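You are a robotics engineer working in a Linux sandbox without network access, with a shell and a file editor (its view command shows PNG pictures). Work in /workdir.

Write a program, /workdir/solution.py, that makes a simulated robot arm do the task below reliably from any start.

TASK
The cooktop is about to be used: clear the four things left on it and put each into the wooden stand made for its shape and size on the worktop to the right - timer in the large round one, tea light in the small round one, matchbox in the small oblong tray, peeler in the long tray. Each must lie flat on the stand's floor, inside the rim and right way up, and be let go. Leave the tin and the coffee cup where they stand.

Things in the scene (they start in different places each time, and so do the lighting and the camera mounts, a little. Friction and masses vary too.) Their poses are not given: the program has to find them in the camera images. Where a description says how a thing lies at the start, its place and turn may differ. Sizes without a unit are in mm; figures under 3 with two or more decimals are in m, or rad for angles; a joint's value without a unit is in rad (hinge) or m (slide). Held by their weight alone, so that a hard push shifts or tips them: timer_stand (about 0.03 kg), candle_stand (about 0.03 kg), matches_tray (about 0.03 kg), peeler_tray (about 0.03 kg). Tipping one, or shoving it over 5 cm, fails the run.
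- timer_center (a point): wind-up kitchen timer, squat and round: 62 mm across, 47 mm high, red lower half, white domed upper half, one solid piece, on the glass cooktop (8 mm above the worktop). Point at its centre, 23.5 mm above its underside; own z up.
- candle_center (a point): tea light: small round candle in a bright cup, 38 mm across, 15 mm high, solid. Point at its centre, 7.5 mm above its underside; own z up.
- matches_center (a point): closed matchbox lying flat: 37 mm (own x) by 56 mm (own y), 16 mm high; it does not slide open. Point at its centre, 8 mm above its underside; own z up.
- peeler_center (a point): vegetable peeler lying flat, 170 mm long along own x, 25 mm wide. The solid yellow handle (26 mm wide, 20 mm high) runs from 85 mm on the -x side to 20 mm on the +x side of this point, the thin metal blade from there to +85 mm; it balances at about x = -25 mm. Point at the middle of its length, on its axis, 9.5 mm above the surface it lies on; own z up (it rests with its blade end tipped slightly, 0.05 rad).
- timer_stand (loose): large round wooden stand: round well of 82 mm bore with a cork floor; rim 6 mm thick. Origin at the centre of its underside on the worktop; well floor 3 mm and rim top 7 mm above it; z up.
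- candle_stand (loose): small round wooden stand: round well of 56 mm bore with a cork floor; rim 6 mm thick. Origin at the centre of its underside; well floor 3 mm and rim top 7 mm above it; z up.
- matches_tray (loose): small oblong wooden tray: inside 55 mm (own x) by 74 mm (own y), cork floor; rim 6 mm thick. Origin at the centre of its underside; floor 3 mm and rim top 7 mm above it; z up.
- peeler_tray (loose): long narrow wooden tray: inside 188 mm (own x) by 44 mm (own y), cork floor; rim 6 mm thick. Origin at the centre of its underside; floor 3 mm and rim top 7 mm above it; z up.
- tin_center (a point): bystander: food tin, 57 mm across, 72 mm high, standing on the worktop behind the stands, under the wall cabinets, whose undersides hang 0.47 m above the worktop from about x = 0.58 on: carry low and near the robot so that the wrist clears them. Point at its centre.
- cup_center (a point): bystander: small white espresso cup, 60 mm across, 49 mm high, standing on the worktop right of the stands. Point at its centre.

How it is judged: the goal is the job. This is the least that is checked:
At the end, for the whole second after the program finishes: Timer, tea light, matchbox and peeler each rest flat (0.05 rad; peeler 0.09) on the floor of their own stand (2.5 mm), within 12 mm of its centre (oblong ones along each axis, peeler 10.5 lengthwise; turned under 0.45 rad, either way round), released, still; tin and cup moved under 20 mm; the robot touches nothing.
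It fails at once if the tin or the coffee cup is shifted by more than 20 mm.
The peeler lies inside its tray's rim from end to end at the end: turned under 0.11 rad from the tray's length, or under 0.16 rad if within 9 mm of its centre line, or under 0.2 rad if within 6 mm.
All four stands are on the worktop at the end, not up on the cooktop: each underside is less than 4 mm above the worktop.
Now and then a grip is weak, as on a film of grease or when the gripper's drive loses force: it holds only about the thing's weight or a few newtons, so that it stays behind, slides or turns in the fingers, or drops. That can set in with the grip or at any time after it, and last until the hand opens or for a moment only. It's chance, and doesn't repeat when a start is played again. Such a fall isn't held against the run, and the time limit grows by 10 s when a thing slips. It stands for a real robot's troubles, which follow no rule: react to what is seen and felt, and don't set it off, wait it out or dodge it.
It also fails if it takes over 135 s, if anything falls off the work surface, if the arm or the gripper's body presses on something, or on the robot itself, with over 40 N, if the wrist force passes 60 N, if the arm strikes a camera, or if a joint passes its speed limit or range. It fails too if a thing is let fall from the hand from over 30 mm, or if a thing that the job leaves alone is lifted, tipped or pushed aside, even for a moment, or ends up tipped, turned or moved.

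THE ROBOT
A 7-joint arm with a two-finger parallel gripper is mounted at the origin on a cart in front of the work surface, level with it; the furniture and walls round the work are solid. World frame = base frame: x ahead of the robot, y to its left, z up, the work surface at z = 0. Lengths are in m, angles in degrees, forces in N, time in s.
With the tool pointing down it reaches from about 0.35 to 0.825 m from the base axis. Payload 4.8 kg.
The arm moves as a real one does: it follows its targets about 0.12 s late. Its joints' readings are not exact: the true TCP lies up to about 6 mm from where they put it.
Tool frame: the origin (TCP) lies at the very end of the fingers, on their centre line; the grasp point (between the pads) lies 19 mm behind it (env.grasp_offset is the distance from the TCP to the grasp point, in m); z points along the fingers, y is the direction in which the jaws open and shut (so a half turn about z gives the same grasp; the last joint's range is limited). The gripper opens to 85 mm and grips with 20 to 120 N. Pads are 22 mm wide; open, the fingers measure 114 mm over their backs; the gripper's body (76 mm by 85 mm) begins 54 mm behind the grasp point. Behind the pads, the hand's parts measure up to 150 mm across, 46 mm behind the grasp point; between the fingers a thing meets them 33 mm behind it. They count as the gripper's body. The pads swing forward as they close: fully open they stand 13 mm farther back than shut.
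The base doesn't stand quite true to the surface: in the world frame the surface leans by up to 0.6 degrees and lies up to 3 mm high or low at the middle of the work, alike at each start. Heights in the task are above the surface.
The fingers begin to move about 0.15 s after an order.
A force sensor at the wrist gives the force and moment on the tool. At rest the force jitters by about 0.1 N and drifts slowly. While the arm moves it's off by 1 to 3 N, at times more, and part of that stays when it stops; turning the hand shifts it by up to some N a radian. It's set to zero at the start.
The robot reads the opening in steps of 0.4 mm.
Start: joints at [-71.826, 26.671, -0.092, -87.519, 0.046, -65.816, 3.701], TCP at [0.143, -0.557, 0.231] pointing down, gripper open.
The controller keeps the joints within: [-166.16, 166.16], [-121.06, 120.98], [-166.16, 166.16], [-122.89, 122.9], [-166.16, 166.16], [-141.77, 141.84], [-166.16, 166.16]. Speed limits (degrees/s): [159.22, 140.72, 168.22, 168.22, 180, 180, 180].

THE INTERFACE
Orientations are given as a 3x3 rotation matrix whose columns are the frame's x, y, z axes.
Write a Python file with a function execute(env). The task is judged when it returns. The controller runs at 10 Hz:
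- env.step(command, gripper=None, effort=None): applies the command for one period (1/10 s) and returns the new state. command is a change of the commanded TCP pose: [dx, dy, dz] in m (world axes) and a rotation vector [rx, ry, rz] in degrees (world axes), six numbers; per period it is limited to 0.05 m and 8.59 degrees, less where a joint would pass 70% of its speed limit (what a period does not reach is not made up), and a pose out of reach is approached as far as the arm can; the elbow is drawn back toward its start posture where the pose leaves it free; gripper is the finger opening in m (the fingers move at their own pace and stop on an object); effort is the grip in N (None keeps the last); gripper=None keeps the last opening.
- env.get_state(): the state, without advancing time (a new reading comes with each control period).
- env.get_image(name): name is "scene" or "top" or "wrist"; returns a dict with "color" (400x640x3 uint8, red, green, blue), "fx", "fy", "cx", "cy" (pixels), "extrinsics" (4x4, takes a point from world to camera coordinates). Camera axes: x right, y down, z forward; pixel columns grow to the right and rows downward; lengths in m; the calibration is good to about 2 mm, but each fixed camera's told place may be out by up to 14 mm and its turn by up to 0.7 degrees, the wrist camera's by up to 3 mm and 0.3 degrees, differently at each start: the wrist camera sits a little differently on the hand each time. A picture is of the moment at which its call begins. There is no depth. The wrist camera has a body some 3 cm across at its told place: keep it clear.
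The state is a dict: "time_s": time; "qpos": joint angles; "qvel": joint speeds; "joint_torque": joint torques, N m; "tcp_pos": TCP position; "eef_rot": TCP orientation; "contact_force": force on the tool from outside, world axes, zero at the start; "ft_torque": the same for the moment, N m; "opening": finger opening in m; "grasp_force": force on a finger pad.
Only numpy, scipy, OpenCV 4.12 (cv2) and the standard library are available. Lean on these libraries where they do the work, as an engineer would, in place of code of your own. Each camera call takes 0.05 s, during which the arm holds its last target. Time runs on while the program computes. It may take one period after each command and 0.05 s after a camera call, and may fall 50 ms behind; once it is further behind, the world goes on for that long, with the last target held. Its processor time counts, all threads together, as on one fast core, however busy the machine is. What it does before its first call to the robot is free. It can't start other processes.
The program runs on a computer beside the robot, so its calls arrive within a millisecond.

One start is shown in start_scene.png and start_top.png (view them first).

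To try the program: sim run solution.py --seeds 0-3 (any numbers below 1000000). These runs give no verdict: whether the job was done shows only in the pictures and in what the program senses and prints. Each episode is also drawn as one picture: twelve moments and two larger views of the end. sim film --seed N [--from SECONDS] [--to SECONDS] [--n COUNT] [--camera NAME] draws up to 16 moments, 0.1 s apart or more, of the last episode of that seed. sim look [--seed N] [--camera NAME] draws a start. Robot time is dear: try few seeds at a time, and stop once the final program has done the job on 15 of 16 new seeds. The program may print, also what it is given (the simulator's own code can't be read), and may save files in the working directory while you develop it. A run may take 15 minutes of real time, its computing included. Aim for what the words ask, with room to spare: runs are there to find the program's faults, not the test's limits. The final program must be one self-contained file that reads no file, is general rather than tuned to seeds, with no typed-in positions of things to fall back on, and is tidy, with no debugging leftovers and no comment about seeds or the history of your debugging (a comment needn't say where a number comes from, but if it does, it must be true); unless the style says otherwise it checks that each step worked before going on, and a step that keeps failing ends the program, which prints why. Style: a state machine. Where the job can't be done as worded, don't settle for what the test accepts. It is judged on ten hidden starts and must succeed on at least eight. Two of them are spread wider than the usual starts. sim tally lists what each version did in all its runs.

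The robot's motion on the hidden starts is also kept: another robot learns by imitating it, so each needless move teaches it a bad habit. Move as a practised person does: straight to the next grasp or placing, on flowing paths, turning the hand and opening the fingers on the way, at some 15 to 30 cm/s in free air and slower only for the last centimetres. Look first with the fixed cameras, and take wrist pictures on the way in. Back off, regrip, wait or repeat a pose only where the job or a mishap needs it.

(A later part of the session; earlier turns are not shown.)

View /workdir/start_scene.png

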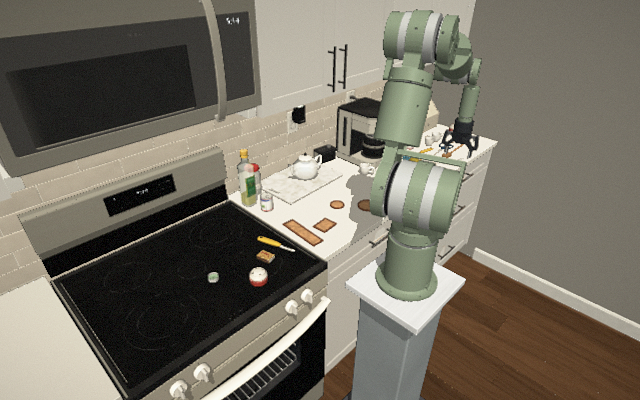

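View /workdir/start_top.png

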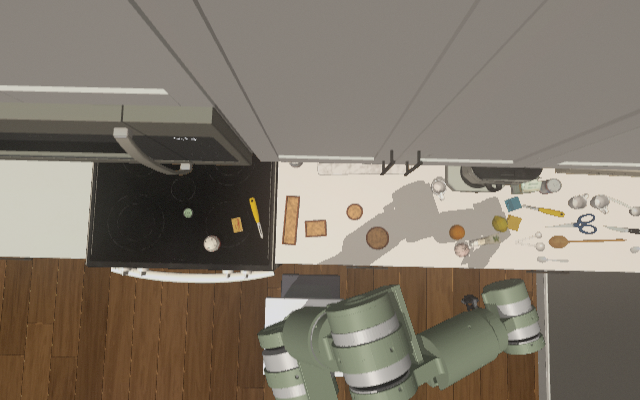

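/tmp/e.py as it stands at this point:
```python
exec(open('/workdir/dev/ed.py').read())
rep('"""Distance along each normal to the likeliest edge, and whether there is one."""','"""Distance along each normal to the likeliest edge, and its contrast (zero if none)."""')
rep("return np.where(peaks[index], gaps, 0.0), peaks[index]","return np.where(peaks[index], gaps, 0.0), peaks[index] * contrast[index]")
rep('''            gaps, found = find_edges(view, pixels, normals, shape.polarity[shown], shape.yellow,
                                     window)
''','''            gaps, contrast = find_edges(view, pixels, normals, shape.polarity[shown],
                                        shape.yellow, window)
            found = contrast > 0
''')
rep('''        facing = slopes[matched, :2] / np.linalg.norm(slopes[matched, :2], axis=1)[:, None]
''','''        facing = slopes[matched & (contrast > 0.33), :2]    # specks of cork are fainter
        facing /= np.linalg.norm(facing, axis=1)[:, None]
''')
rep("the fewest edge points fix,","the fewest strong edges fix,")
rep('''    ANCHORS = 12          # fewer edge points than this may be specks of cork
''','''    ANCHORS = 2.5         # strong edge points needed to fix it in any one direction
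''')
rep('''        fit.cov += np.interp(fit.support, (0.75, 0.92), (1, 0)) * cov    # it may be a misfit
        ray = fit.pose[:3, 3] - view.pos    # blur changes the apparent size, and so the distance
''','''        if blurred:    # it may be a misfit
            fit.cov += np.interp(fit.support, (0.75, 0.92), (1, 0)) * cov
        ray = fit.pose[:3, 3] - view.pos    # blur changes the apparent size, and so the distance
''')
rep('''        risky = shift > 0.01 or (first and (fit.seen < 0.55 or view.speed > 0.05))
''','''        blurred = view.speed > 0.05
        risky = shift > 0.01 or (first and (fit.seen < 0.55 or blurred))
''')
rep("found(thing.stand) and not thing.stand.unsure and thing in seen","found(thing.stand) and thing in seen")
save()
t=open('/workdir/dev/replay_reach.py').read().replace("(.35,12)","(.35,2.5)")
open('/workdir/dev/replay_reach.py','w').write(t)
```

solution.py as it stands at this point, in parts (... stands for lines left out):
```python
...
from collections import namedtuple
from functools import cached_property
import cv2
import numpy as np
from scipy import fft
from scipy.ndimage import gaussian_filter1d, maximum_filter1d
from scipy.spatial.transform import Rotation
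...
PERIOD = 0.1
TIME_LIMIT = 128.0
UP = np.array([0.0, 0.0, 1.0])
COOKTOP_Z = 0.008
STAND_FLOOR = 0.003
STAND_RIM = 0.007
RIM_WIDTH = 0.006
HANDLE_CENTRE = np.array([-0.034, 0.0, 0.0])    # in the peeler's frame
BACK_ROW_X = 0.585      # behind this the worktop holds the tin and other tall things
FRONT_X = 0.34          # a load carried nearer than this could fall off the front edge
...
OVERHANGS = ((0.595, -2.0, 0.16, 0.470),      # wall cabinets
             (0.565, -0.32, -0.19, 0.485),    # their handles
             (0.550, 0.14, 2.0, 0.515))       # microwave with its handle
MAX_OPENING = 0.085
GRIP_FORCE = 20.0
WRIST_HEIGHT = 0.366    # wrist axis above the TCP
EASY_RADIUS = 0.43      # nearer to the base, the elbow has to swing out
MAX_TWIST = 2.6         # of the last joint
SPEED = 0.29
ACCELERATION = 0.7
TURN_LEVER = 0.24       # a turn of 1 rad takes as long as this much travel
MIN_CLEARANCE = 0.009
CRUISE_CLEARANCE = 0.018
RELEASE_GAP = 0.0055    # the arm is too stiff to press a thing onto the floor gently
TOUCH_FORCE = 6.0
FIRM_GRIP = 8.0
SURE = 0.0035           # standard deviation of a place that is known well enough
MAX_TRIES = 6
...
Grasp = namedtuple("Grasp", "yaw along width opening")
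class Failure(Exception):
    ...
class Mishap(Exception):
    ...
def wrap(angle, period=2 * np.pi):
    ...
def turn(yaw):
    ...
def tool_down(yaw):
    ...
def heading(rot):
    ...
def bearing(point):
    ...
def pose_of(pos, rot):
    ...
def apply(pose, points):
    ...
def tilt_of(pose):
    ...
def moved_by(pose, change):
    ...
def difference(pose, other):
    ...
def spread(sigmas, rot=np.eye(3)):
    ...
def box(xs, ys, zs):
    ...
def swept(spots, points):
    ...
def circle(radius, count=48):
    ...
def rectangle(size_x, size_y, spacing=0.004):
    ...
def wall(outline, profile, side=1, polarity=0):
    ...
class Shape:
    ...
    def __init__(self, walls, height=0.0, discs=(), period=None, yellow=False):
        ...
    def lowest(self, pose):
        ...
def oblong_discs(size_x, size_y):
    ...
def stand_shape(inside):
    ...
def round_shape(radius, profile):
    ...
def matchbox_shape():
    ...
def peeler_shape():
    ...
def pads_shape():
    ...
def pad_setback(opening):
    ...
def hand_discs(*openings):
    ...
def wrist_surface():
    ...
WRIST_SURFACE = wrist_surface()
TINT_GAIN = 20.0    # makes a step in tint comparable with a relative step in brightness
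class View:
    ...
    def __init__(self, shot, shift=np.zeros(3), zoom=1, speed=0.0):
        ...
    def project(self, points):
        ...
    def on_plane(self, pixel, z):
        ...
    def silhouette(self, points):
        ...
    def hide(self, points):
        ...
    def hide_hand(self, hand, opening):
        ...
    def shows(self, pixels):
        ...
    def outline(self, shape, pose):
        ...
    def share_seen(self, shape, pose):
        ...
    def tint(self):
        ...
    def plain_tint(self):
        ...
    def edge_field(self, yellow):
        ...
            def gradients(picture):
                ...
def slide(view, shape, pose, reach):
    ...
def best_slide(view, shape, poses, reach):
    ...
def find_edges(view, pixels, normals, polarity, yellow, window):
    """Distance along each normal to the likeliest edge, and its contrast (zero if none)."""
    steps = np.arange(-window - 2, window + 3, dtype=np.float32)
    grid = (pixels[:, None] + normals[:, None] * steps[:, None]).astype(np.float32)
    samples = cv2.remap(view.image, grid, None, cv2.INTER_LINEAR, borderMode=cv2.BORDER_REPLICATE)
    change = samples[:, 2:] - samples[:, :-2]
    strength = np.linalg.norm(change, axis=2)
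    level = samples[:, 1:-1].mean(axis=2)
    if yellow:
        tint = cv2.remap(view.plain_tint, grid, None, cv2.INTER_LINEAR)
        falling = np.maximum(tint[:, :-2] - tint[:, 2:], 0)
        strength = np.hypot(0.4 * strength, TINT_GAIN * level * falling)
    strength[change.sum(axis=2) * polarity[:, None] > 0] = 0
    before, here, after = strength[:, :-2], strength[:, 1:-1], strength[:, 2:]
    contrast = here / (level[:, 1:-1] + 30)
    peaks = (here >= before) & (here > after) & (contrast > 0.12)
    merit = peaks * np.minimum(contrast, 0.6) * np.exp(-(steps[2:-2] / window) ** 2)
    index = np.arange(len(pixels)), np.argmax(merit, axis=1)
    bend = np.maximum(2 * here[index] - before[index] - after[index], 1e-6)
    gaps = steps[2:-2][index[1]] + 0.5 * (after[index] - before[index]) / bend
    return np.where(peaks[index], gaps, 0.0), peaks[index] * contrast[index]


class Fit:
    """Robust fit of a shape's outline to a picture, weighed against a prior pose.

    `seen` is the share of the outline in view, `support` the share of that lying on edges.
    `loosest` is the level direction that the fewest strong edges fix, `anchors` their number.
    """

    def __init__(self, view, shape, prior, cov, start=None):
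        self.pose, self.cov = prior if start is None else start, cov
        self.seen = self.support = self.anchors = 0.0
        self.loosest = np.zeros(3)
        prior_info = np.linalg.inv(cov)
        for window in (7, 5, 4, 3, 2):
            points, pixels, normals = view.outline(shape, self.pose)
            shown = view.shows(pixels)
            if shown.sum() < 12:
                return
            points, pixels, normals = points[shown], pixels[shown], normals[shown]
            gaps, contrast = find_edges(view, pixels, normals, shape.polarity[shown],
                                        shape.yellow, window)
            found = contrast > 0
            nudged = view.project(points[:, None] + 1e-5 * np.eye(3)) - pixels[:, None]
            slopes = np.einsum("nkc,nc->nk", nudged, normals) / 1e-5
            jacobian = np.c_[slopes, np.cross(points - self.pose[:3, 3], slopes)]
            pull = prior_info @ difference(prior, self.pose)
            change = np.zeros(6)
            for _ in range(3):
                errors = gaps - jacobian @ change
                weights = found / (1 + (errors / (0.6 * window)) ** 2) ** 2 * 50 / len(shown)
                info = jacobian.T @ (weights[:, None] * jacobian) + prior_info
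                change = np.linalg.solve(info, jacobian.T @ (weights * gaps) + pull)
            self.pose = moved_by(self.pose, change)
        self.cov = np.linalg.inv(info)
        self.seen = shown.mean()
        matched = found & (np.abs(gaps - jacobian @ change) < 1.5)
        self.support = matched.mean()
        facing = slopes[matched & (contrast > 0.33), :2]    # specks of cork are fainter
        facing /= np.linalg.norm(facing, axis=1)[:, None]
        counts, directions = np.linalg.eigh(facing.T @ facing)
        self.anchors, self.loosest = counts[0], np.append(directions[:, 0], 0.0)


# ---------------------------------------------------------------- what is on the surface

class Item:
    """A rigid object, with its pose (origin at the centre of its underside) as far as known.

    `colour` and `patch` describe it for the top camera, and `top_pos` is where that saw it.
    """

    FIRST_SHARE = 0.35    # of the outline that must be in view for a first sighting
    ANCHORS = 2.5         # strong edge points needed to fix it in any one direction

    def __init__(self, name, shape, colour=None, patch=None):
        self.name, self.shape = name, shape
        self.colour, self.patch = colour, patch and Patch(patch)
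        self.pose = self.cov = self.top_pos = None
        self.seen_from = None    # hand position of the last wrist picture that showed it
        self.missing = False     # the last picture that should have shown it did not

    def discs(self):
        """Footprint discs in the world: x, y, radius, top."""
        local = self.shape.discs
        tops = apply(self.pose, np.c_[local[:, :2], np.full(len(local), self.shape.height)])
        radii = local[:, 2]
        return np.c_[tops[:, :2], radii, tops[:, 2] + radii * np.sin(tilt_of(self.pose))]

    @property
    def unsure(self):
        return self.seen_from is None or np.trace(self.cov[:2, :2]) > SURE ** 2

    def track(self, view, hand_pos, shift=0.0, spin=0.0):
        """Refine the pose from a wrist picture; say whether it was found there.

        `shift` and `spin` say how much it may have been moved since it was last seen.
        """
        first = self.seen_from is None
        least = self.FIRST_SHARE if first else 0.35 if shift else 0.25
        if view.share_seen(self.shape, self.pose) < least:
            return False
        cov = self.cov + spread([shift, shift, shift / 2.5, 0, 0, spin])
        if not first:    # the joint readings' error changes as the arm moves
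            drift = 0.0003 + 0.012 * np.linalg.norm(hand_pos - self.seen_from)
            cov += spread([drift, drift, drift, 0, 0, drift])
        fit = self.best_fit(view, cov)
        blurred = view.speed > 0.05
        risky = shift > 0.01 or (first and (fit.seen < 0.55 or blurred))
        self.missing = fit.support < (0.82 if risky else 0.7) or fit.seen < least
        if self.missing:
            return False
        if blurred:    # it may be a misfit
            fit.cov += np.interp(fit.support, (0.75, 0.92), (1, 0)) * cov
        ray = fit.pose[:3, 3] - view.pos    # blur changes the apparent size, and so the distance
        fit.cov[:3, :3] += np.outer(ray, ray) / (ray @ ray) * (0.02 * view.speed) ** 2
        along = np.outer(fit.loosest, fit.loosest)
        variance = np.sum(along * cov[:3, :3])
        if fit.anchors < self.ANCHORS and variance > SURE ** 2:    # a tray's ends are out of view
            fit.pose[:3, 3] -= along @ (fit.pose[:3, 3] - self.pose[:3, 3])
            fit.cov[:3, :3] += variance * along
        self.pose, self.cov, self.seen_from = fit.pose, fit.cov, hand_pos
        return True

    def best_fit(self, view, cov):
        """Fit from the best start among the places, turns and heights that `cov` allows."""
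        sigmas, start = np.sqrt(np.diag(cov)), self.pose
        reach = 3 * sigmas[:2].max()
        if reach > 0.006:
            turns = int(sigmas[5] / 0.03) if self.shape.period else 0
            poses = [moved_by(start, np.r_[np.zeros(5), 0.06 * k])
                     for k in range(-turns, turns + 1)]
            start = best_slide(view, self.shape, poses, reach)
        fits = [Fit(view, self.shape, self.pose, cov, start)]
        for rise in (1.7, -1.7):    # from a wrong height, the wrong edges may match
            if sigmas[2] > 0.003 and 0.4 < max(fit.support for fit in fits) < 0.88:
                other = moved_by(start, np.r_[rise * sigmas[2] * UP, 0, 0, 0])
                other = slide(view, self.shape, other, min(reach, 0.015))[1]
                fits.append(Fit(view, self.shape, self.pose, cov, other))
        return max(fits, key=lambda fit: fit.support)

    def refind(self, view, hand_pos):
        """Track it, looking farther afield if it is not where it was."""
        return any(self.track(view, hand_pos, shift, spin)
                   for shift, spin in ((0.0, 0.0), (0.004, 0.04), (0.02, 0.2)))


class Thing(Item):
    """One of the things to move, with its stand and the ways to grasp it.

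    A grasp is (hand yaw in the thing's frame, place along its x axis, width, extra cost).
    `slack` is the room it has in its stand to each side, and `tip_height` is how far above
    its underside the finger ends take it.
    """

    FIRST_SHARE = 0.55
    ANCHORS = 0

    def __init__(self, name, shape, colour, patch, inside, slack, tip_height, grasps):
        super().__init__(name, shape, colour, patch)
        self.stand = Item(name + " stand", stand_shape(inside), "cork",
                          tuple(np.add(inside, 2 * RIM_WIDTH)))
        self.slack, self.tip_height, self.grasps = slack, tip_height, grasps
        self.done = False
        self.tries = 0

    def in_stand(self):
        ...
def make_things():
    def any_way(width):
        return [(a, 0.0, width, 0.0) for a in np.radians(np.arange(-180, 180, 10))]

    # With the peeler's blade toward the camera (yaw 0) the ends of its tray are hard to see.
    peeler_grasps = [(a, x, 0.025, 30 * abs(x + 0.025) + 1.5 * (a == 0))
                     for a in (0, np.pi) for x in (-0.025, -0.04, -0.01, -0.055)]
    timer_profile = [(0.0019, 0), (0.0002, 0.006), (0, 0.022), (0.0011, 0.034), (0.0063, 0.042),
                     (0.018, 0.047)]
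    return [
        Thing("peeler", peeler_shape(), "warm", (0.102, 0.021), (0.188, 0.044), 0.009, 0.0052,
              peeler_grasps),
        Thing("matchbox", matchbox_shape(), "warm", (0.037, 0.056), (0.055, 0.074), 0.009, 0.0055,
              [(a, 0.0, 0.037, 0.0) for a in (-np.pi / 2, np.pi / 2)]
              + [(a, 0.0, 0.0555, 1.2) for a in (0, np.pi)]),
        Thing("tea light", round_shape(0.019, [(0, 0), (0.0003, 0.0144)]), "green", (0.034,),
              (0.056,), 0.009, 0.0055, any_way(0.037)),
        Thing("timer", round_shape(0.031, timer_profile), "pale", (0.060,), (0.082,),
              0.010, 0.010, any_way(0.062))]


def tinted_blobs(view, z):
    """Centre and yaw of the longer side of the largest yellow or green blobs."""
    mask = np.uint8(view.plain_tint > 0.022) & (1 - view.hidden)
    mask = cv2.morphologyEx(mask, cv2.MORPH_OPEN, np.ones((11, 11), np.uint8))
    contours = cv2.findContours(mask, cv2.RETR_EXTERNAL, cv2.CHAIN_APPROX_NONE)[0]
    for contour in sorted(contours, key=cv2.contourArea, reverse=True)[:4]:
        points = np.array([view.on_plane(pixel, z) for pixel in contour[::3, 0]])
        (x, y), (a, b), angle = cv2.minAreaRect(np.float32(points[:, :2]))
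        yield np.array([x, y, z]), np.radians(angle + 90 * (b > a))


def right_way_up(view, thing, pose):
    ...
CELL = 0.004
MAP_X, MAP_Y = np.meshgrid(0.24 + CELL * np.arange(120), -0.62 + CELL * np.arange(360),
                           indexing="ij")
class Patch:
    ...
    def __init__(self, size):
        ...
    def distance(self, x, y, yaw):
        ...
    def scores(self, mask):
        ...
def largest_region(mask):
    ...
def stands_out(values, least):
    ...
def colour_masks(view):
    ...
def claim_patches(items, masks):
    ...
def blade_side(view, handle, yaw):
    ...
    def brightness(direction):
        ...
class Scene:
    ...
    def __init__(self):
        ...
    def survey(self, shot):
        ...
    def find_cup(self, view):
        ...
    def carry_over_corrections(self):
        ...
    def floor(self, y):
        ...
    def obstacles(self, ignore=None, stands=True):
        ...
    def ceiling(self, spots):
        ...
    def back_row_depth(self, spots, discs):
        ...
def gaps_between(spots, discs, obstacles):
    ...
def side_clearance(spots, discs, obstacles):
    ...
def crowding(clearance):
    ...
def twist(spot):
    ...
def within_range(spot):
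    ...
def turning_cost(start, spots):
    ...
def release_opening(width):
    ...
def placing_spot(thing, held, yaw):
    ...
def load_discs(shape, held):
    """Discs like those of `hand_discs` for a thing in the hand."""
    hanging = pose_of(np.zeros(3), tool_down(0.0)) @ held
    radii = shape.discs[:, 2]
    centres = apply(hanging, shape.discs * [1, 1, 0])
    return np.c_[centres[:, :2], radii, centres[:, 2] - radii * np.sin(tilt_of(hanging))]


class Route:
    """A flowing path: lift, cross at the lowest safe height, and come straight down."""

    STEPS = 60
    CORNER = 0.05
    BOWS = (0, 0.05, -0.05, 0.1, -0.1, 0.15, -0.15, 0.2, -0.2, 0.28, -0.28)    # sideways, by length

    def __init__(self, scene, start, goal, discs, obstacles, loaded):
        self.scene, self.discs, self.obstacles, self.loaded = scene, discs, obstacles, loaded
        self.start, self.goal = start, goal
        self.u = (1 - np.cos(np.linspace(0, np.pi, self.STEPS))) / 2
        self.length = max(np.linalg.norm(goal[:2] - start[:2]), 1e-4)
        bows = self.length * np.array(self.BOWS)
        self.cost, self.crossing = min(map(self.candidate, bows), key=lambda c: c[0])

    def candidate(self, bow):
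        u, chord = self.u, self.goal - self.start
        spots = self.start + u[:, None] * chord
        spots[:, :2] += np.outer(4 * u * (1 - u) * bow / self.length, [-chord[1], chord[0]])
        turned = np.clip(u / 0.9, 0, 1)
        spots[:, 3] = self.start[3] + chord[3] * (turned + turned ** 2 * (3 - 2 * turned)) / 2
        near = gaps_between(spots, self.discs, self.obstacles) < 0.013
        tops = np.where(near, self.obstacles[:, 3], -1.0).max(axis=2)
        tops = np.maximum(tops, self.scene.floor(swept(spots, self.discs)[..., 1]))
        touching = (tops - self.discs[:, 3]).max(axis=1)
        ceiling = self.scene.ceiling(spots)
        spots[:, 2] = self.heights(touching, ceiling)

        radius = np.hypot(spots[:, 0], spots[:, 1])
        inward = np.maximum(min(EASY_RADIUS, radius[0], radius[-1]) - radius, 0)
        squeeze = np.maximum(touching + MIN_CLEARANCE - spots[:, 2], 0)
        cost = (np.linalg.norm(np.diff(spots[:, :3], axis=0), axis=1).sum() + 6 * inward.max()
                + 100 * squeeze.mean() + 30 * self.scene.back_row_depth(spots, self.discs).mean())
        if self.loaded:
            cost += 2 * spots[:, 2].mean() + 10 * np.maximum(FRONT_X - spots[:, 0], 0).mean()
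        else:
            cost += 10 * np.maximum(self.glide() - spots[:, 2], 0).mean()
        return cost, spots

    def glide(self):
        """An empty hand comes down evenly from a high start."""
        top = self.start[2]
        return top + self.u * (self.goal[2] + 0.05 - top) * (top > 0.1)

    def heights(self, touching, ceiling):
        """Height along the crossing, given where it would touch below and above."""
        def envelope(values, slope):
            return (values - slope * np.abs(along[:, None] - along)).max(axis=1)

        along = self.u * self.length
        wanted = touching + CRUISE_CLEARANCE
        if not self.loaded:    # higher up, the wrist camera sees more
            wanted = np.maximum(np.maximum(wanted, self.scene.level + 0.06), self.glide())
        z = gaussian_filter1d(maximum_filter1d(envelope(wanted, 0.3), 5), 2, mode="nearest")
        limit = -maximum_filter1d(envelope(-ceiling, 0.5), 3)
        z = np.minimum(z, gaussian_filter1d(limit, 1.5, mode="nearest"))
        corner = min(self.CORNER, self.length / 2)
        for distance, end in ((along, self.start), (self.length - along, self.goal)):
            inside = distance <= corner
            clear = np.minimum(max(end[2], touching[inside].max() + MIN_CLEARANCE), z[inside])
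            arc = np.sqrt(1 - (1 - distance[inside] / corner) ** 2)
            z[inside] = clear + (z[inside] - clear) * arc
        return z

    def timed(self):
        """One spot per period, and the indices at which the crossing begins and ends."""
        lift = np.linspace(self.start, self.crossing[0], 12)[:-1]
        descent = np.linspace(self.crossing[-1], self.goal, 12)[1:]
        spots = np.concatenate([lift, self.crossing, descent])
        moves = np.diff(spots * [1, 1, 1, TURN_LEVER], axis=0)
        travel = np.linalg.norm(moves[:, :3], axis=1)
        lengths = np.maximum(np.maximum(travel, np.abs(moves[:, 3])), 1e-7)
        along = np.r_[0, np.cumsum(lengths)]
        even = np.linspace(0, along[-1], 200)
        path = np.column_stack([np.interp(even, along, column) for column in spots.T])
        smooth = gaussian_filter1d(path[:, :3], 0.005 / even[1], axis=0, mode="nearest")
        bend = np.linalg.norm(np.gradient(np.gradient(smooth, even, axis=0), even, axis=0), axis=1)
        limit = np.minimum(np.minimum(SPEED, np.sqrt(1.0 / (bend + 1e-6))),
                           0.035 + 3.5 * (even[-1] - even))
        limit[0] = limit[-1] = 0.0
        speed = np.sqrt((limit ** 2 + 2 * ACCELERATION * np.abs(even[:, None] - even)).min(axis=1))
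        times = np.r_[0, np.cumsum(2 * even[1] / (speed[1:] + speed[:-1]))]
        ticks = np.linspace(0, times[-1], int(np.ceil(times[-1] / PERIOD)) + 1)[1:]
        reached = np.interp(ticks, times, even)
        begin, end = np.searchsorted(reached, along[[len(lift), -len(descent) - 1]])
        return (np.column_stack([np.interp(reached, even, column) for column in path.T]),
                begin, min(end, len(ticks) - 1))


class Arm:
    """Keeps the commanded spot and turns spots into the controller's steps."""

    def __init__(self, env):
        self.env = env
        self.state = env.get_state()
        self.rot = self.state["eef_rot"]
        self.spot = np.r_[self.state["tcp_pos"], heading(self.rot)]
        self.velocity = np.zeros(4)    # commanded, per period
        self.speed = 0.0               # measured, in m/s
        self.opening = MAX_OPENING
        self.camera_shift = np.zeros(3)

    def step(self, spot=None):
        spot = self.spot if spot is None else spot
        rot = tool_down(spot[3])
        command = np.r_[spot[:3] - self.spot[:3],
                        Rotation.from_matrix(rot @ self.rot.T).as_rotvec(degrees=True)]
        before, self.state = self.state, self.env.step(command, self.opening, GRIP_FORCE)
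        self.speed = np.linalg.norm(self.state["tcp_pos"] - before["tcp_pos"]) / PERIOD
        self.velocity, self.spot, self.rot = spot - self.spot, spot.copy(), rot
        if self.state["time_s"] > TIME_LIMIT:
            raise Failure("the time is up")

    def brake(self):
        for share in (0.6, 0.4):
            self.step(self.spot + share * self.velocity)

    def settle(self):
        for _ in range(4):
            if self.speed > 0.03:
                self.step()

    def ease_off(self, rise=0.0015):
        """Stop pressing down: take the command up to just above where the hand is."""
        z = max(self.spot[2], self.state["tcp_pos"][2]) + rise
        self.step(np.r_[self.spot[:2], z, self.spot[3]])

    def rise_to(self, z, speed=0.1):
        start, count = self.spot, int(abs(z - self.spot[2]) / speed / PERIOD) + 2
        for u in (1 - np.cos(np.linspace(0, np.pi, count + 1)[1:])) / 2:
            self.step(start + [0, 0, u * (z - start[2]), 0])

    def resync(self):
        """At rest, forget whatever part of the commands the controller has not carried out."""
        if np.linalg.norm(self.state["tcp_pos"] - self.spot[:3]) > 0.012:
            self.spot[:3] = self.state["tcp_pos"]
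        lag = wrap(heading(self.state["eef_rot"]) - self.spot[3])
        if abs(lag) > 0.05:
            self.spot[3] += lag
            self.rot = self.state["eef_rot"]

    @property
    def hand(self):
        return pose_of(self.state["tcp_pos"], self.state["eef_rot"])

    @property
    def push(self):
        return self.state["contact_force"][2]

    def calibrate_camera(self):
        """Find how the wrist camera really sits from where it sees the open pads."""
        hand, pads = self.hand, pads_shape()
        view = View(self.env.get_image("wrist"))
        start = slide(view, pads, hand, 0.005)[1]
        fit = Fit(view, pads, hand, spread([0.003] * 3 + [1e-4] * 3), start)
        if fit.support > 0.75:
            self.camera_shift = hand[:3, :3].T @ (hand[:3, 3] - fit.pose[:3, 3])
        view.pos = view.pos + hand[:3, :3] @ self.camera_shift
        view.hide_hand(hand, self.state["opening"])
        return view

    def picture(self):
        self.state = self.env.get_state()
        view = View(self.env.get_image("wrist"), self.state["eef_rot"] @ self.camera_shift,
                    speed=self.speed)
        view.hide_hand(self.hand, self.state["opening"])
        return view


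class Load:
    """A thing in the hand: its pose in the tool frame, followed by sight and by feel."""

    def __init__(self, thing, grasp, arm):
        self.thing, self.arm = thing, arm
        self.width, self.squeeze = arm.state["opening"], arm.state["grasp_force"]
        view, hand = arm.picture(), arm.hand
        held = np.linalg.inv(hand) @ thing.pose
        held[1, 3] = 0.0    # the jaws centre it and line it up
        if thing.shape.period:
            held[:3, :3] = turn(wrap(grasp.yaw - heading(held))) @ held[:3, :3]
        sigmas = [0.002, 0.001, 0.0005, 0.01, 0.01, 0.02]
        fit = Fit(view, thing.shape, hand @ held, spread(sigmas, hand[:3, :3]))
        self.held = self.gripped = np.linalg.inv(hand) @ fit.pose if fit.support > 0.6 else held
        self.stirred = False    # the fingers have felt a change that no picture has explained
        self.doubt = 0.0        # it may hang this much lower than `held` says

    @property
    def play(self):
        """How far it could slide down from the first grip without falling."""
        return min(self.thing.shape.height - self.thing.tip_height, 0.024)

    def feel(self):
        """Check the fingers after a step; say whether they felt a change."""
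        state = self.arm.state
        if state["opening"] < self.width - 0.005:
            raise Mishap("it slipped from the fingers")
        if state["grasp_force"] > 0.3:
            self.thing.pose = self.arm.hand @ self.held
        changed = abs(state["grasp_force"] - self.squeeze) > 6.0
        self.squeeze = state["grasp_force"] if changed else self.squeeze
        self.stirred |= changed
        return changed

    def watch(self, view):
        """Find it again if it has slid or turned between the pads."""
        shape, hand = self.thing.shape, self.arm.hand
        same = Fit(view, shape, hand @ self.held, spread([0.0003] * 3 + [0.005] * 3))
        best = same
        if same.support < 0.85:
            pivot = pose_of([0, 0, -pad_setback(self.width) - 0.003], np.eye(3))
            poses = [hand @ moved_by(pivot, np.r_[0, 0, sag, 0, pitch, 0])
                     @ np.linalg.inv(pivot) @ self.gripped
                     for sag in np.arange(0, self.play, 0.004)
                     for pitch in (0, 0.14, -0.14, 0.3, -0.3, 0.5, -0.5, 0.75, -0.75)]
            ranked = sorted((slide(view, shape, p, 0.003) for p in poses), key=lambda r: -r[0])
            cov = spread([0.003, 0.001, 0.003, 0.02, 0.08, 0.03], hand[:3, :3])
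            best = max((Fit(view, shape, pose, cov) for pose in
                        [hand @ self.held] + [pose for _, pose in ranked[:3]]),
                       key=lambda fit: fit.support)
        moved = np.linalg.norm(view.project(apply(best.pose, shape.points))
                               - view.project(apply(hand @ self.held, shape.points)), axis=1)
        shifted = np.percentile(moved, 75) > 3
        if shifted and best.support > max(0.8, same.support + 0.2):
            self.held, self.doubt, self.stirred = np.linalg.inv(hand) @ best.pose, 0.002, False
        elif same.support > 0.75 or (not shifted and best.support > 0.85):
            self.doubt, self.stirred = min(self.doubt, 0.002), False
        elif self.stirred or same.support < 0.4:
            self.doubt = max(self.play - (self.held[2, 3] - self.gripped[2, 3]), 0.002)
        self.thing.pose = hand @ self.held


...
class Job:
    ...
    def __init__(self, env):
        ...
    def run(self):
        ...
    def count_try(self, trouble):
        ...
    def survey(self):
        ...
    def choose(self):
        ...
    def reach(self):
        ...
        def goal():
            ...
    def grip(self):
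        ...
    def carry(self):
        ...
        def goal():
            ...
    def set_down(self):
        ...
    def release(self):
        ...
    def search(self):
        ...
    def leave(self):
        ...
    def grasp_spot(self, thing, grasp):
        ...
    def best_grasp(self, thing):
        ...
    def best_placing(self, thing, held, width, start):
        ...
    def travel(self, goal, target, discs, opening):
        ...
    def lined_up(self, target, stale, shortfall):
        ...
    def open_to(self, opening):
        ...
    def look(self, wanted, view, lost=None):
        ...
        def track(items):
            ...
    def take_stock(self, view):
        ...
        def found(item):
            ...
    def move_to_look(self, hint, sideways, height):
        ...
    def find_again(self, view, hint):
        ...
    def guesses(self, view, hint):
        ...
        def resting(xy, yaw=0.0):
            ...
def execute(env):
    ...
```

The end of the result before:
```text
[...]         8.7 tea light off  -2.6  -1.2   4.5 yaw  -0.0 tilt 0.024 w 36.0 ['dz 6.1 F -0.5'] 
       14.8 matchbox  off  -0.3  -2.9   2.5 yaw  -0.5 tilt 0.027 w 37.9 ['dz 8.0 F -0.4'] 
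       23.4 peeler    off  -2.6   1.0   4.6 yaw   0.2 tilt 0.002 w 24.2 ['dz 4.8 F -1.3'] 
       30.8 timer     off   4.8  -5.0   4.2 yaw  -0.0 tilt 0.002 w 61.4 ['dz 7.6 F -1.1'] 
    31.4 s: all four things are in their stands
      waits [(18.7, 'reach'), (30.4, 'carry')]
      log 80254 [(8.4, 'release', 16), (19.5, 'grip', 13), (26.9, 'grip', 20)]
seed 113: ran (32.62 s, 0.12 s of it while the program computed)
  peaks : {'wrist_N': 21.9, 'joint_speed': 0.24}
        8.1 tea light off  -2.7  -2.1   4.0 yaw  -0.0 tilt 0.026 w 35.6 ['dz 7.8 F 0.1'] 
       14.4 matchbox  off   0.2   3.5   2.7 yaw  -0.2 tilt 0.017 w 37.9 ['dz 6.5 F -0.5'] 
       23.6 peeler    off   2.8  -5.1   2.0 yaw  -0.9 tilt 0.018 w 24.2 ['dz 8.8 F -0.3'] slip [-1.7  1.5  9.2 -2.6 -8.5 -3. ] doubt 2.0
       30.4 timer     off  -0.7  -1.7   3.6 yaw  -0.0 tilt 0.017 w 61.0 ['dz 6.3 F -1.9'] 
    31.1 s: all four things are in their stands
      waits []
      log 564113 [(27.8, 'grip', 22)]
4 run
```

```bash
cd /workdir && python3 dev/show.py 80254 29.8 31 sf | grep -v "sup 0.[0-6]" | cut -c1-150;  python3 dev/show.py 564113 19.5 23.8 fi | cut -c1-150
```

View /workdir/pics/a.png

```text
29.90 carry    [ 519.  -363.4   21. ] yaw -30 err [-6.3 10.5  3.1] F [-0.3 -0.4 -1.6] op 61.0/0 gf 22.1
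30.00 carry    [ 519.6 -372.1   18.3] yaw -30 err [-3.3  9.4  5.1] F [ 0.1  0.3 -0.7] op 61.0/0 gf 22.1
        30.00 fit timer            [ 516.1 -362.6   19.2] d [-0.1  0.  -0.2 -0.1  0.2 -0. ] seen 0.52 sup 0.84 sig [0.1 0.2 0.2]
        30.00 fit timer            [ 515.9 -362.7   18.6] d [-0.3 -0.  -0.7 -3.1 -6.7  0. ] seen 0.52 sup 0.84 sig [0.3 0.3 0.5]
        30.00 fit timer            [ 518.  -363.9   18.3] d [-1.   0.3 -1.7 41.3 71.1 -0.3] seen 0.56 sup 0.78 sig [0.6 0.3 0.5]
        30.00 fit timer stand      [ 518.9 -378.1   -5.4] d [-1.  -2.5 -0.3  0.4 -0.4 -0. ] seen 0.57 sup 0.82 sig [0.2 0.2 0.7]
        30.00 fit timer stand      [ 518.8 -378.1   -5.5] d [-1.  -2.5 -0.4  0.4 -0.3 -0. ] seen 0.57 sup 0.84 sig [0.2 0.2 0.7]
        30.00 fit timer stand      [ 518.9 -378.1   -5.4] d [-1.  -2.5 -0.3  0.4 -0.4 -0. ] seen 0.57 sup 0.84 sig [0.2 0.2 0.7]
30.15 carry    [ 519.1 -377.5   13.3] yaw -30 err [0.8 4.4 6.3] F [ 0.9  0.3 -1.6] op 61.0/0 gf 22.1
30.25 carry    [ 518.8 -378.     9.5] yaw -30 err [-0.5  2.   5.6] F [-0.1  0.1 -1.1] op 61.0/0 gf 22.1
30.35 carry    [ 518.8 -378.1    9.4] yaw -30 err [-2.2  1.8  1.1] F [-0.8  0.  -1.6] op 61.0/0 gf 22.1
        30.35 fit timer            [ 516.4 -376.1    6.4] d [-0.1  0.1 -0.2 -0.2  0.4  0. ] seen 0.52 sup 0.84 sig [0.2 0.2 0.2]
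        30.35 fit timer            [ 515.7 -376.     4.5] d [-0.9  0.1 -2.1  4.8  6.6 -0. ] seen 0.54 sup 0.81 sig [0.3 0.3 0.6]
        30.35 fit timer            [ 518.3 -377.4    4.9] d [-1.3 -0.3 -2.1 41.5 56.   4.2] seen 0.56 sup 0.81 sig [0.6 0.3 0.5]
        30.35 fit timer            [ 517.3 -377.1    4.8] d [-0.5  0.6 -1.8 -9.3 -7.2 -1.4] seen 0.54 sup 0.85 sig [0.6 0.4 0.4]
        30.35 fit timer stand      [ 518.1 -376.7   -5.7] d [-0.7  1.4 -0.2  0.2  0.4  0. ] seen 0.50 sup 1.00 sig [0.2 0.1 0.7]
30.50 carry    [ 518.3 -377.2    7. ] yaw -30 err [ 0.5 -0.5  2. ] F [-0.5 -0.  -1.1] op 61.0/0 gf 22.1
30.60 release  [ 518.3 -377.2    7. ] yaw -30 err [ 2.4 -1.5  1.7] F [ 0.1 -0.2 -1.2] op 61.0/77 gf 22.1
30.70 release  [ 518.3 -377.2    7. ] yaw -30 err [ 3.1 -1.7  1. ] F [0.4 0.  0.2] op 66.9/77 gf 0.0
30.80 release  [ 518.3 -377.2    7. ] yaw -30 err [ 1.3 -0.8 -0.6] F [0.4 0.1 0.3] op 77.4/77 gf 0.0
        30.80 fit timer            [ 522.6 -381.5   -1.5] d [ 3.1 -3.6  1.2  2.3  2.  -0. ] seen 0.92 sup 0.89 sig [0.2 0.3 0.3]
        30.80 fit timer stand      [ 517.9 -376.5   -5.7] d [-0.3  0.2  0.   0.8  0.4 -0. ] seen 0.51 sup 0.98 sig [0.2 0.1 0.5]
30.95 leave    [ 518.3 -377.2   10.5] yaw -30 err [-0.3 -0.2 -4.1] F [-0.  -0.2 -0.1] op 77.4/77 gf 0.0
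        19.85 fit peeler           [422.2 259.7  73. ] d [ 0.1  0.1 -0.1 -0.3  0.9 -0.4] seen 0.59 sup 0.96 sig [0.2 0.2 0.3]
        20.40 fit peeler           [454.2 117.   69.1] d [ 0.   0.1 -0.1 -0.1  0.3 -3.6] seen 0.60 sup 0.80 sig [0.2 0.1 0.3]
        20.40 fit peeler           [453.7 116.2  66.2] d [-0.4 -0.7 -3.  -8.6 25.2 -6.4] seen 0.60 sup 0.92 sig [0.4 0.5 1.7]
        20.40 fit peeler           [453.6 115.5  63.7] d [ -1.   -0.7  -1.5 -10.   22.   -4. ] seen 0.60 sup 0.90 sig [0.4 0.5 1.6]
        20.40 fit peeler           [453.5 115.   61.8] d [ -0.8  -0.    0.6 -12.9  16.3  -2. ] seen 0.61 sup 0.92 sig [0.4 0.5 1.5]
        20.40 fit peeler           [453.7 116.3  66.3] d [-1.1 -1.1 -2.9 -7.7 23.5 -6.1] seen 0.60 sup 0.92 sig [0.4 0.5 1.7]
        20.95 fit peeler           [465.6 -26.8  36.3] d [ 0.1  0.1 -0.1 -0.   0.3 -3.9] seen 0.60 sup 0.82 sig [0.2 0.1 0.3]
        20.95 fit peeler           [465.  -27.4  33.2] d [-0.5 -0.6 -3.1 -1.  20.  -4. ] seen 0.60 sup 0.80 sig [0.5 0.4 1.6]
        20.95 fit peeler           [465.  -27.9  31.1] d [-0.8 -0.3 -1.3  1.1  2.2  1.3] seen 0.61 sup 0.82 sig [0.5 0.4 1.5]
        20.95 fit peeler           [464.8 -28.4  29.3] d [-0.4  0.3  0.9 -2.5 -4.1  3.7] seen 0.61 sup 0.82 sig [0.5 0.4 1.6]
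        20.95 fit peeler           [464.5 -28.8  27.8] d [ 0.2  0.3  3.4 -7.3  3.9  2.6] seen 0.61 sup 0.80 sig [0.6 0.4 1.6]
        21.50 fit peeler           [ 479.5 -172.8   25.8] d [ 0.1  0.2 -0.1 -0.2  0.3 -2. ] seen 0.60 sup 0.58 sig [0.2 0.1 0.3]
        21.50 fit peeler           [ 478.7 -173.5   22.5] d [-0.7 -0.5 -3.5  3.9 20.2 -4. ] seen 0.60 sup 0.72 sig [0.6 0.4 1.7]
        21.50 fit peeler           [ 478.5 -174.    20.2] d [-1.1 -0.2 -1.8  1.9 11.1 -0.3] seen 0.61 sup 0.73 sig [0.6 0.4 1.6]
        21.50 fit peeler           [ 477.9 -174.5   18.1] d [-0.9  0.2  0.2 -5.3 28.1 -3.3] seen 0.61 sup 0.75 sig [0.6 0.4 1.6]
        21.50 fit peeler           [ 477.8 -174.8   16.8] d [-0.1  0.1  2.8 -5.9 19.3 -0.1] seen 0.63 sup 0.75 sig [0.6 0.4 1.6]
        22.05 fit peeler           [ 480.8 -319.9   35.7] d [ 0.1  0.2 -0.1 -0.1  0.5 -1.1] seen 0.60 sup 0.64 sig [0.2 0.1 0.3]
        22.05 fit peeler           [ 480.1 -320.5   32.3] d [-0.6 -0.4 -3.5  7.2  8.  -0.1] seen 0.60 sup 0.78 sig [0.6 0.4 1.7]
        22.05 fit peeler           [ 479.2 -321.4   28.1] d [-0.6  0.4  0.3 -0.7 13.9  1.4] seen 0.61 sup 0.75 sig [0.6 0.3 1.6]
        22.05 fit peeler           [ 479.6 -321.    30. ] d [-1.1 -0.1 -1.8  4.1 14.9 -0.2] seen 0.61 sup 0.75 sig [0.6 0.3 1.6]
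        22.05 fit peeler           [ 479.  -321.6   26.9] d [ 0.1  0.2  3.1 -3.2 12.8  1.9] seen 0.63 sup 0.81 sig [0.6 0.3 1.6]
        22.05 fit peeler stand     [ 479.9 -449.5   -6.5] d [-0.5 -2.2  1.  -0.8  1.3  5.1] seen 0.29 sup 0.66 sig [5.8 1.7 2.3]
        22.05 fit peeler stand     [ 479.9 -449.5   -6.4] d [-0.5 -2.2  1.  -0.8  1.3  5.1] seen 0.29 sup 0.64 sig [5.8 1.7 2.3]
        22.05 fit peeler stand     [ 479.9 -449.5   -6.5] d [-0.5 -2.2  1.  -0.8  1.3  5.1] seen 0.29 sup 0.66 sig [5.8 1.7 2.3]
        22.35 fit peeler           [ 480.6 -375.1   32.1] d [ 0.1  0.2 -0.1 -0.2  0.2 -2.4] seen 0.60 sup 0.60 sig [0.2 0.1 0.3]
        22.35 fit peeler           [ 479.7 -375.6   28.5] d [-0.8 -0.4 -3.7  8.1 20.2 -3.6] seen 0.60 sup 0.70 sig [0.6 0.4 1.8]
        22.35 fit peeler           [ 479.3 -376.1   26. ] d [-1.2 -0.1 -2.1  5.1 15.5 -0.5] seen 0.61 sup 0.75 sig [0.6 0.3 1.6]
        22.35 fit peeler           [ 479.  -376.4   24.3] d [-0.6  0.4  0.2  0.1  9.8  2. ] seen 0.61 sup 0.82 sig [0.6 0.3 1.6]
        22.35 fit peeler           [ 478.7 -376.7   22.9] d [ 0.1  0.2  2.8 -2.1  8.6  3. ] seen 0.63 sup 0.83 sig [0.6 0.3 1.6]
        22.35 fit peeler stand     [ 480.2 -449.    -7.2] d [-0.3 -1.7  0.3 -1.3 -0.4 -1.5] seen 0.47 sup 0.81 sig [5.4 0.6 1. ]
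        22.35 fit peeler stand     [ 480.3 -449.    -7.1] d [-0.1 -1.7  0.3 -1.3 -0.4 -1.4] seen 0.47 sup 0.82 sig [5.4 0.6 1. ]
        22.35 fit peeler stand     [ 480.2 -449.    -7.1] d [-0.3 -1.7  0.3 -1.3 -0.4 -1.4] seen 0.47 sup 0.82 sig [5.4 0.6 1. ]
        22.60 fit peeler           [ 477.7 -421.7   17.5] d [ 0.  -0.1  0.1 -0.1  0.4  0.1] seen 0.64 sup 0.79 sig [0.2 0.1 0.3]
        22.60 fit peeler           [ 477.9 -421.4   19. ] d [ 0.3  0.2  1.6 -1.5  4.7 -1.2] seen 0.63 sup 0.81 sig [0.6 0.3 1.5]
        22.60 fit peeler           [ 478.1 -421.3   19.4] d [-0.4  0.4  0.8 -0.5  9.1  2.4] seen 0.63 sup 0.83 sig [0.6 0.3 1.5]
        22.60 fit peeler           [ 478.3 -421.    21. ] d [-1.1 -0.1 -1.6  5.3 18.7 -1.3] seen 0.61 sup 0.80 sig [0.6 0.3 1.5]
        22.60 fit peeler           [ 478.9 -420.6   23.1] d [-1.4 -0.5 -3.5  8.6  7.6 -0.2] seen 0.60 sup 0.80 sig [0.6 0.3 1.6]
        22.60 fit peeler stand     [ 479.5 -449.4  -10.4] d [-0.9 -0.4 -3.3 -0.2  0.1 -0.5] seen 0.26 sup 1.00 sig [3.4 1.5 4. ]
        22.85 fit peeler           [ 480.3 -444.8   14. ] d [ 0.  -0.   0.1 -0.2  0.7  1.9] seen 0.64 sup 0.72 sig [0.2 0.1 0.3]
        22.85 fit peeler           [ 480.6 -444.4   16. ] d [ 0.3  0.3  2.  -2.3  7.8 -1.3] seen 0.61 sup 0.69 sig [0.7 0.3 1.6]
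        22.85 fit peeler           [ 481.1 -444.    18.3] d [-0.9  0.1 -0.9  2.9 13.8  0.2] seen 0.61 sup 0.69 sig [0.6 0.3 1.6]
        22.85 fit peeler           [ 480.8 -444.4   16.5] d [-0.3  0.6  1.2 -1.9 12.7  2. ] seen 0.61 sup 0.69 sig [0.7 0.3 1.6]
        22.85 fit peeler           [ 481.6 -443.6   20.3] d [-1.3 -0.3 -2.9  6.7  9.8 -0.6] seen 0.60 sup 0.68 sig [0.6 0.3 1.6]
        22.85 fit peeler stand     [ 483.2 -447.5   -6. ] d [ 3.7  1.9  4.5  0.1 -0.3 -0. ] seen 0.42 sup 0.98 sig [1.  0.2 0.8]
        23.00 fit peeler           [ 478.3 -447.3    7.3] d [ 0.  -0.   0.1 -0.2  0.6  1.6] seen 0.64 sup 0.70 sig [0.2 0.1 0.3]
        23.00 fit peeler           [ 478.5 -447.     9.5] d [ 0.3  0.3  2.2 -2.4 15.9 -2.3] seen 0.61 sup 0.67 sig [0.7 0.3 1.8]
        23.00 fit peeler           [ 479.1 -446.6   11.7] d [-0.9  0.1 -0.8  3.  17.5 -0.2] seen 0.60 sup 0.68 sig [0.6 0.3 1.6]
        23.00 fit peeler           [ 478.7 -446.9   10. ] d [-0.4  0.6  1.5 -2.1 21.5  0.6] seen 0.61 sup 0.67 sig [0.7 0.3 1.8]
        23.00 fit peeler           [ 479.5 -446.3   13.6] d [-1.4 -0.3 -2.9  6.8 15.3 -2.6] seen 0.60 sup 0.66 sig [0.7 0.3 1.7]
        23.00 fit peeler stand     [ 483.3 -447.4   -6. ] d [ 0.1  0.1 -0.   0.3  0.  -0.2] seen 0.43 sup 1.00 sig [0.9 0.1 0.7]
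        23.55 fit peeler           [ 486.5 -450.2   -4.3] d [  1.6  -1.2  -1.3   6.7 -29.   37.2] seen 0.88 sup 0.37 sig [0.5 0.3 1.3]
        23.55 fit peeler           [ 485.7 -452.7   -3.9] d [  0.8  -3.6  -0.9   7.7  13.6 -15.9] seen 0.83 sup 0.77 sig [0.5 0.3 1.3]
        23.55 fit peeler stand     [ 483.2 -447.4   -5.9] d [-0.1 -0.   0.1 -0.8 -0.   0.2] seen 0.51 sup 0.97 sig [0.9 0.1 0.6]
```

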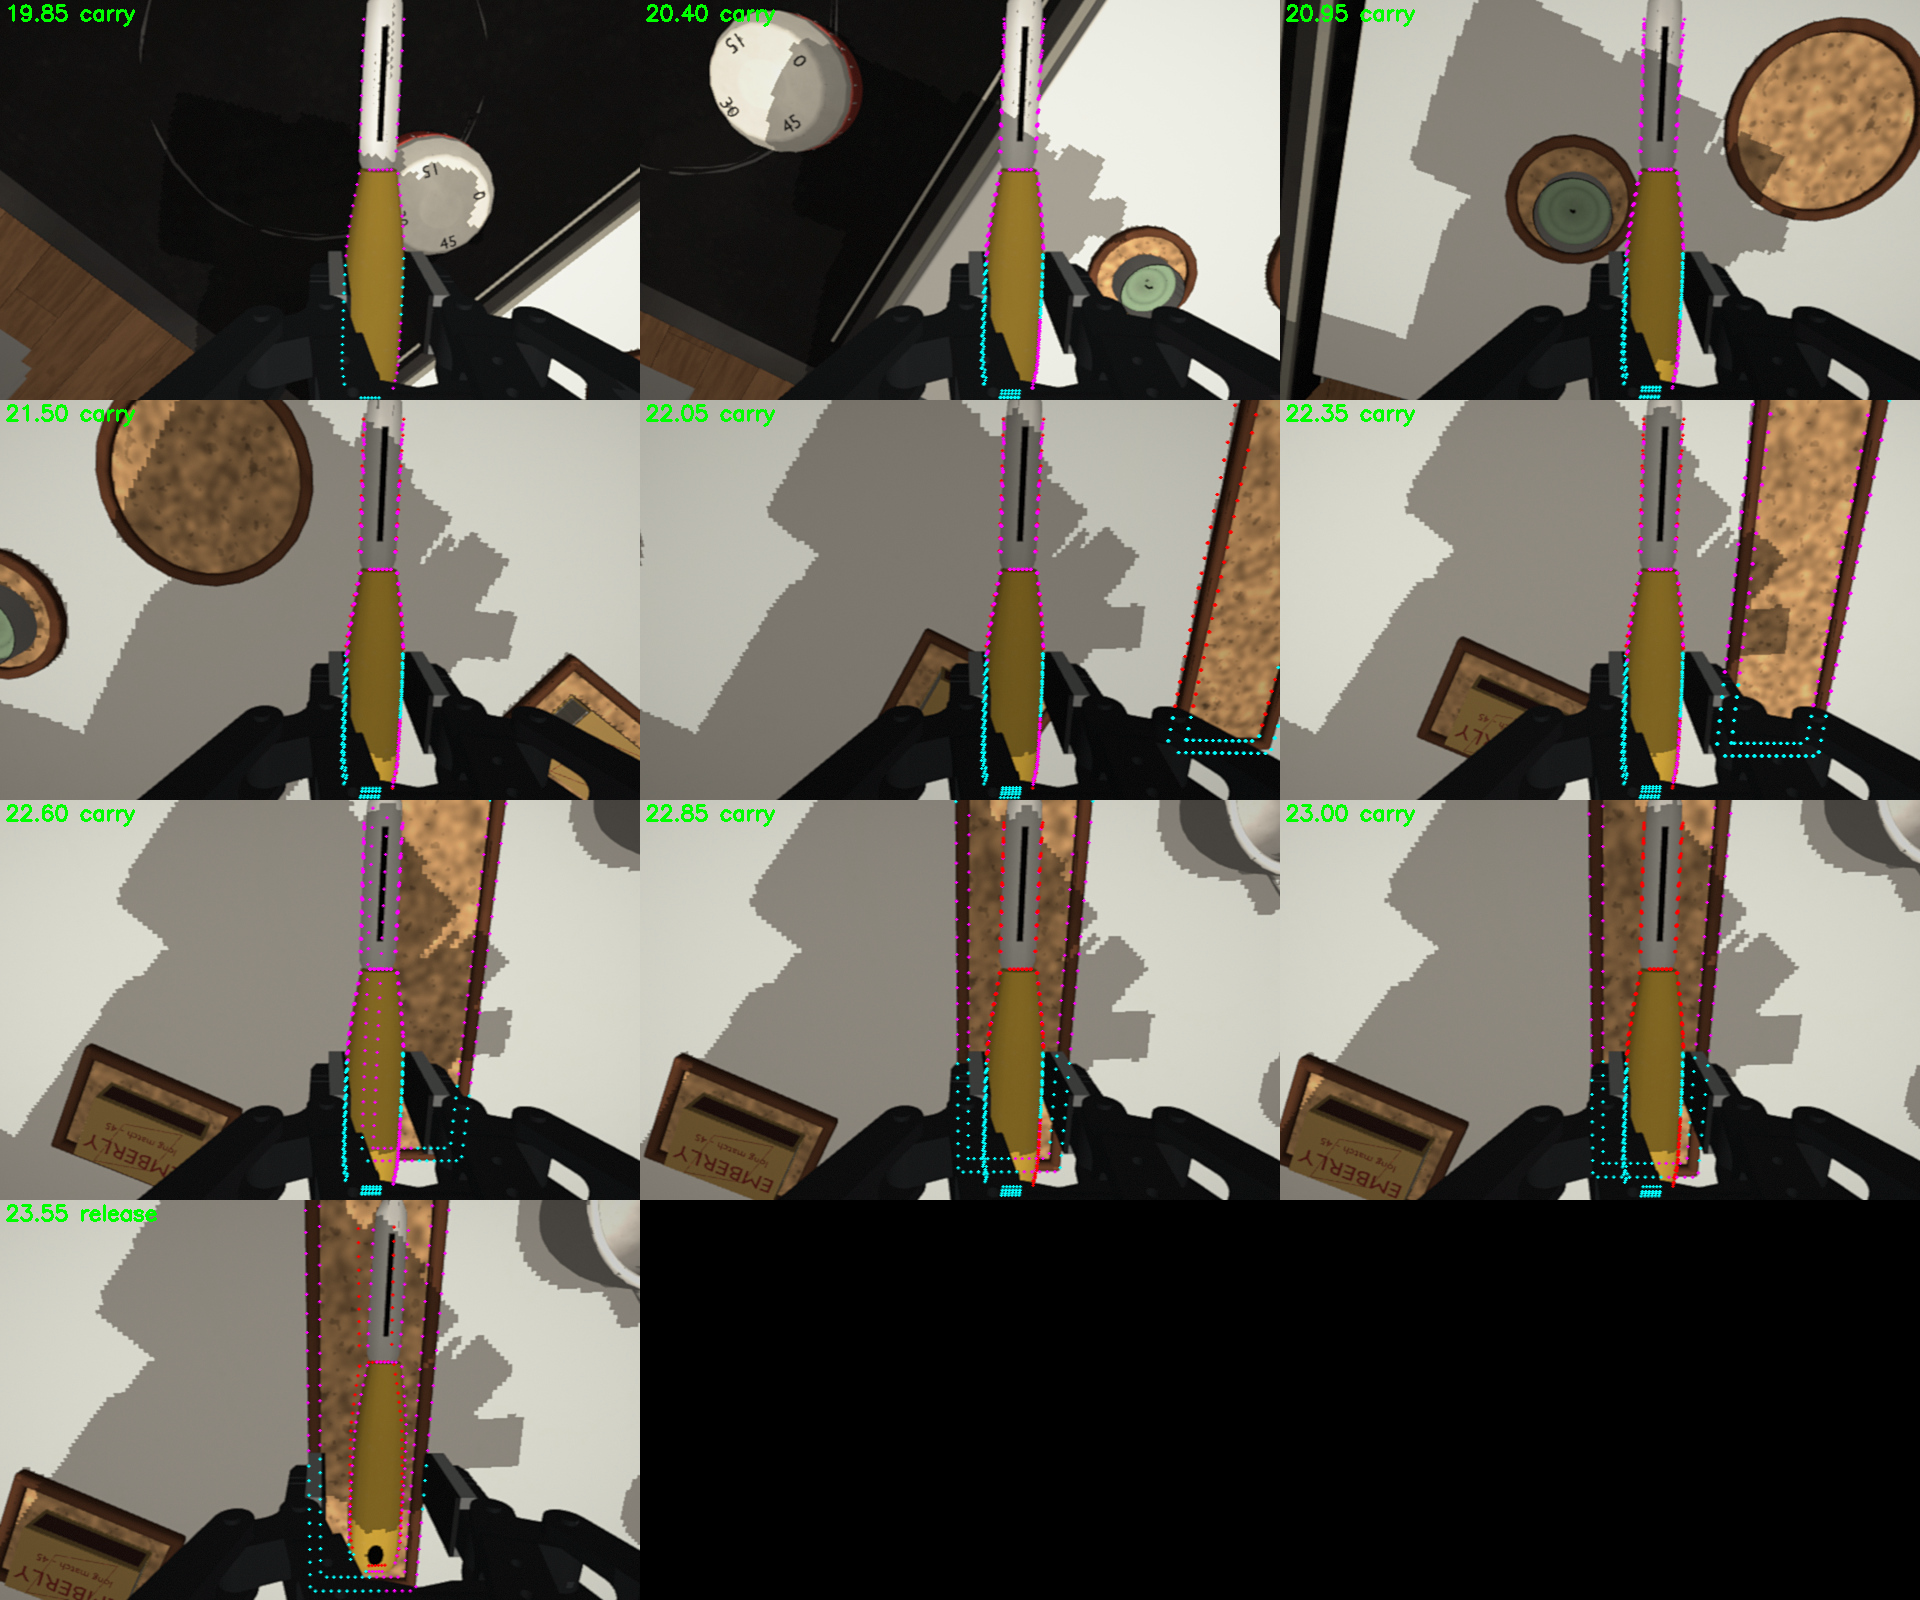

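```bash
cd /workdir && cat > /tmp/e.py <<'EOF'
exec(open('/workdir/dev/ed.py').read())
between('''    @property
    def play(self)''','''    def feel(self)''','')
s=s.replace("self.play - (","self.thing.play - (").replace("np.arange(0, self.play, 0.004)","np.arange(0, self.thing.play, 0.004)")
between('''    `slack` is the room''','''    """

    FIRST_SHARE = 0.55''','''    `slack` is the room it has in its stand to each side.  The finger ends take it `tip_height`
    above its underside, and it can slide down by `play` before it falls.
''')
rep("slack, tip_height, grasps):","slack, tip_height, play, grasps):")
rep("        self.slack, self.tip_height, self.grasps = slack, tip_height, grasps","        self.slack, self.tip_height, self.play, self.grasps = slack, tip_height, play, grasps")
between('''    timer_profile = [''','''def tinted_blobs''','''    matchbox_grasps = ([(a, 0.0, 0.037, 0.0) for a in (-np.pi / 2, np.pi / 2)]
                       + [(a, 0.0, 0.0555, 1.2) for a in (0, np.pi)])
    tea_light_profile = [(0, 0), (0.0003, 0.0144)]
    timer_profile = [(0.0019, 0), (0.0002, 0.006), (0, 0.022), (0.0011, 0.034), (0.0063, 0.042),
                     (0.018, 0.047)]
    return [
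        Thing("peeler", peeler_shape(), "warm", patch=(0.102, 0.021), inside=(0.188, 0.044),
              slack=0.009, tip_height=0.0052, play=0.004, grasps=peeler_grasps),
        Thing("matchbox", matchbox_shape(), "warm", patch=(0.037, 0.056), inside=(0.055, 0.074),
              slack=0.009, tip_height=0.0055, play=0.0105, grasps=matchbox_grasps),
        Thing("tea light", round_shape(0.019, tea_light_profile), "green", patch=(0.034,),
              inside=(0.056,), slack=0.009, tip_height=0.0055, play=0.009, grasps=any_way(0.037)),
        Thing("timer", round_shape(0.031, timer_profile), "pale", patch=(0.060,), inside=(0.082,),
              slack=0.010, tip_height=0.010, play=0.024, grasps=any_way(0.062))]


''')
save()
EOF
python3 /tmp/e.py; grep -n "self.play\|\.play" solution.py; awk 'length>100{print FILENAME":"NR": "$0}' solution.py; md5sum solution.py; sim run solution.py --seeds 300-303 | tee data/final.log | cut -c1-220
```

```text
578:        self.slack, self.tip_height, self.play, self.grasps = slack, tip_height, play, grasps
1080:                     for sag in np.arange(0, self.thing.play, 0.004)
1095:            self.doubt = max(self.thing.play - (self.held[2, 3] - self.gripped[2, 3]), 0.002)
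f2fafa650061ab8ec9f494a790b5d0c6  solution.py
seed 300: ran (30.03 s, 0.13 s of it while the program computed)
  peaks (forces smoothed over 0.04 s; joint_speed as a share of its limit): {'wrist_N': 18.83, 'joint_speed': 0.23}
  printed:
    28.7 s: all four things are in their stands
seed 301: ran (34.51 s, 0.21 s of it while the program computed)
  peaks (forces smoothed over 0.04 s; joint_speed as a share of its limit): {'wrist_N': 16.72, 'joint_speed': 0.26}
  printed:
    33.2 s: all four things are in their stands
seed 302: ran (30.75 s, 0.05 s of it while the program computed)
  peaks (forces smoothed over 0.04 s; joint_speed as a share of its limit): {'wrist_N': 20.61, 'joint_speed': 0.35}
  printed:
    29.4 s: all four things are in their stands
seed 303: ran (32.88 s, 0.13 s of it while the program computed)
  peaks (forces smoothed over 0.04 s; joint_speed as a share of its limit): {'wrist_N': 48.2, 'joint_speed': 0.24}
  printed:
    31.6 s: all four things are in their stands
seed 300 drawn, picture: /workdir/pics/film_95_300.png
seed 301 drawn, picture: /workdir/pics/film_95_301.png
seed 302 drawn, picture: /workdir/pics/film_95_302.png
seed 303 drawn, picture: /workdir/pics/film_95_303.png
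4 run
```

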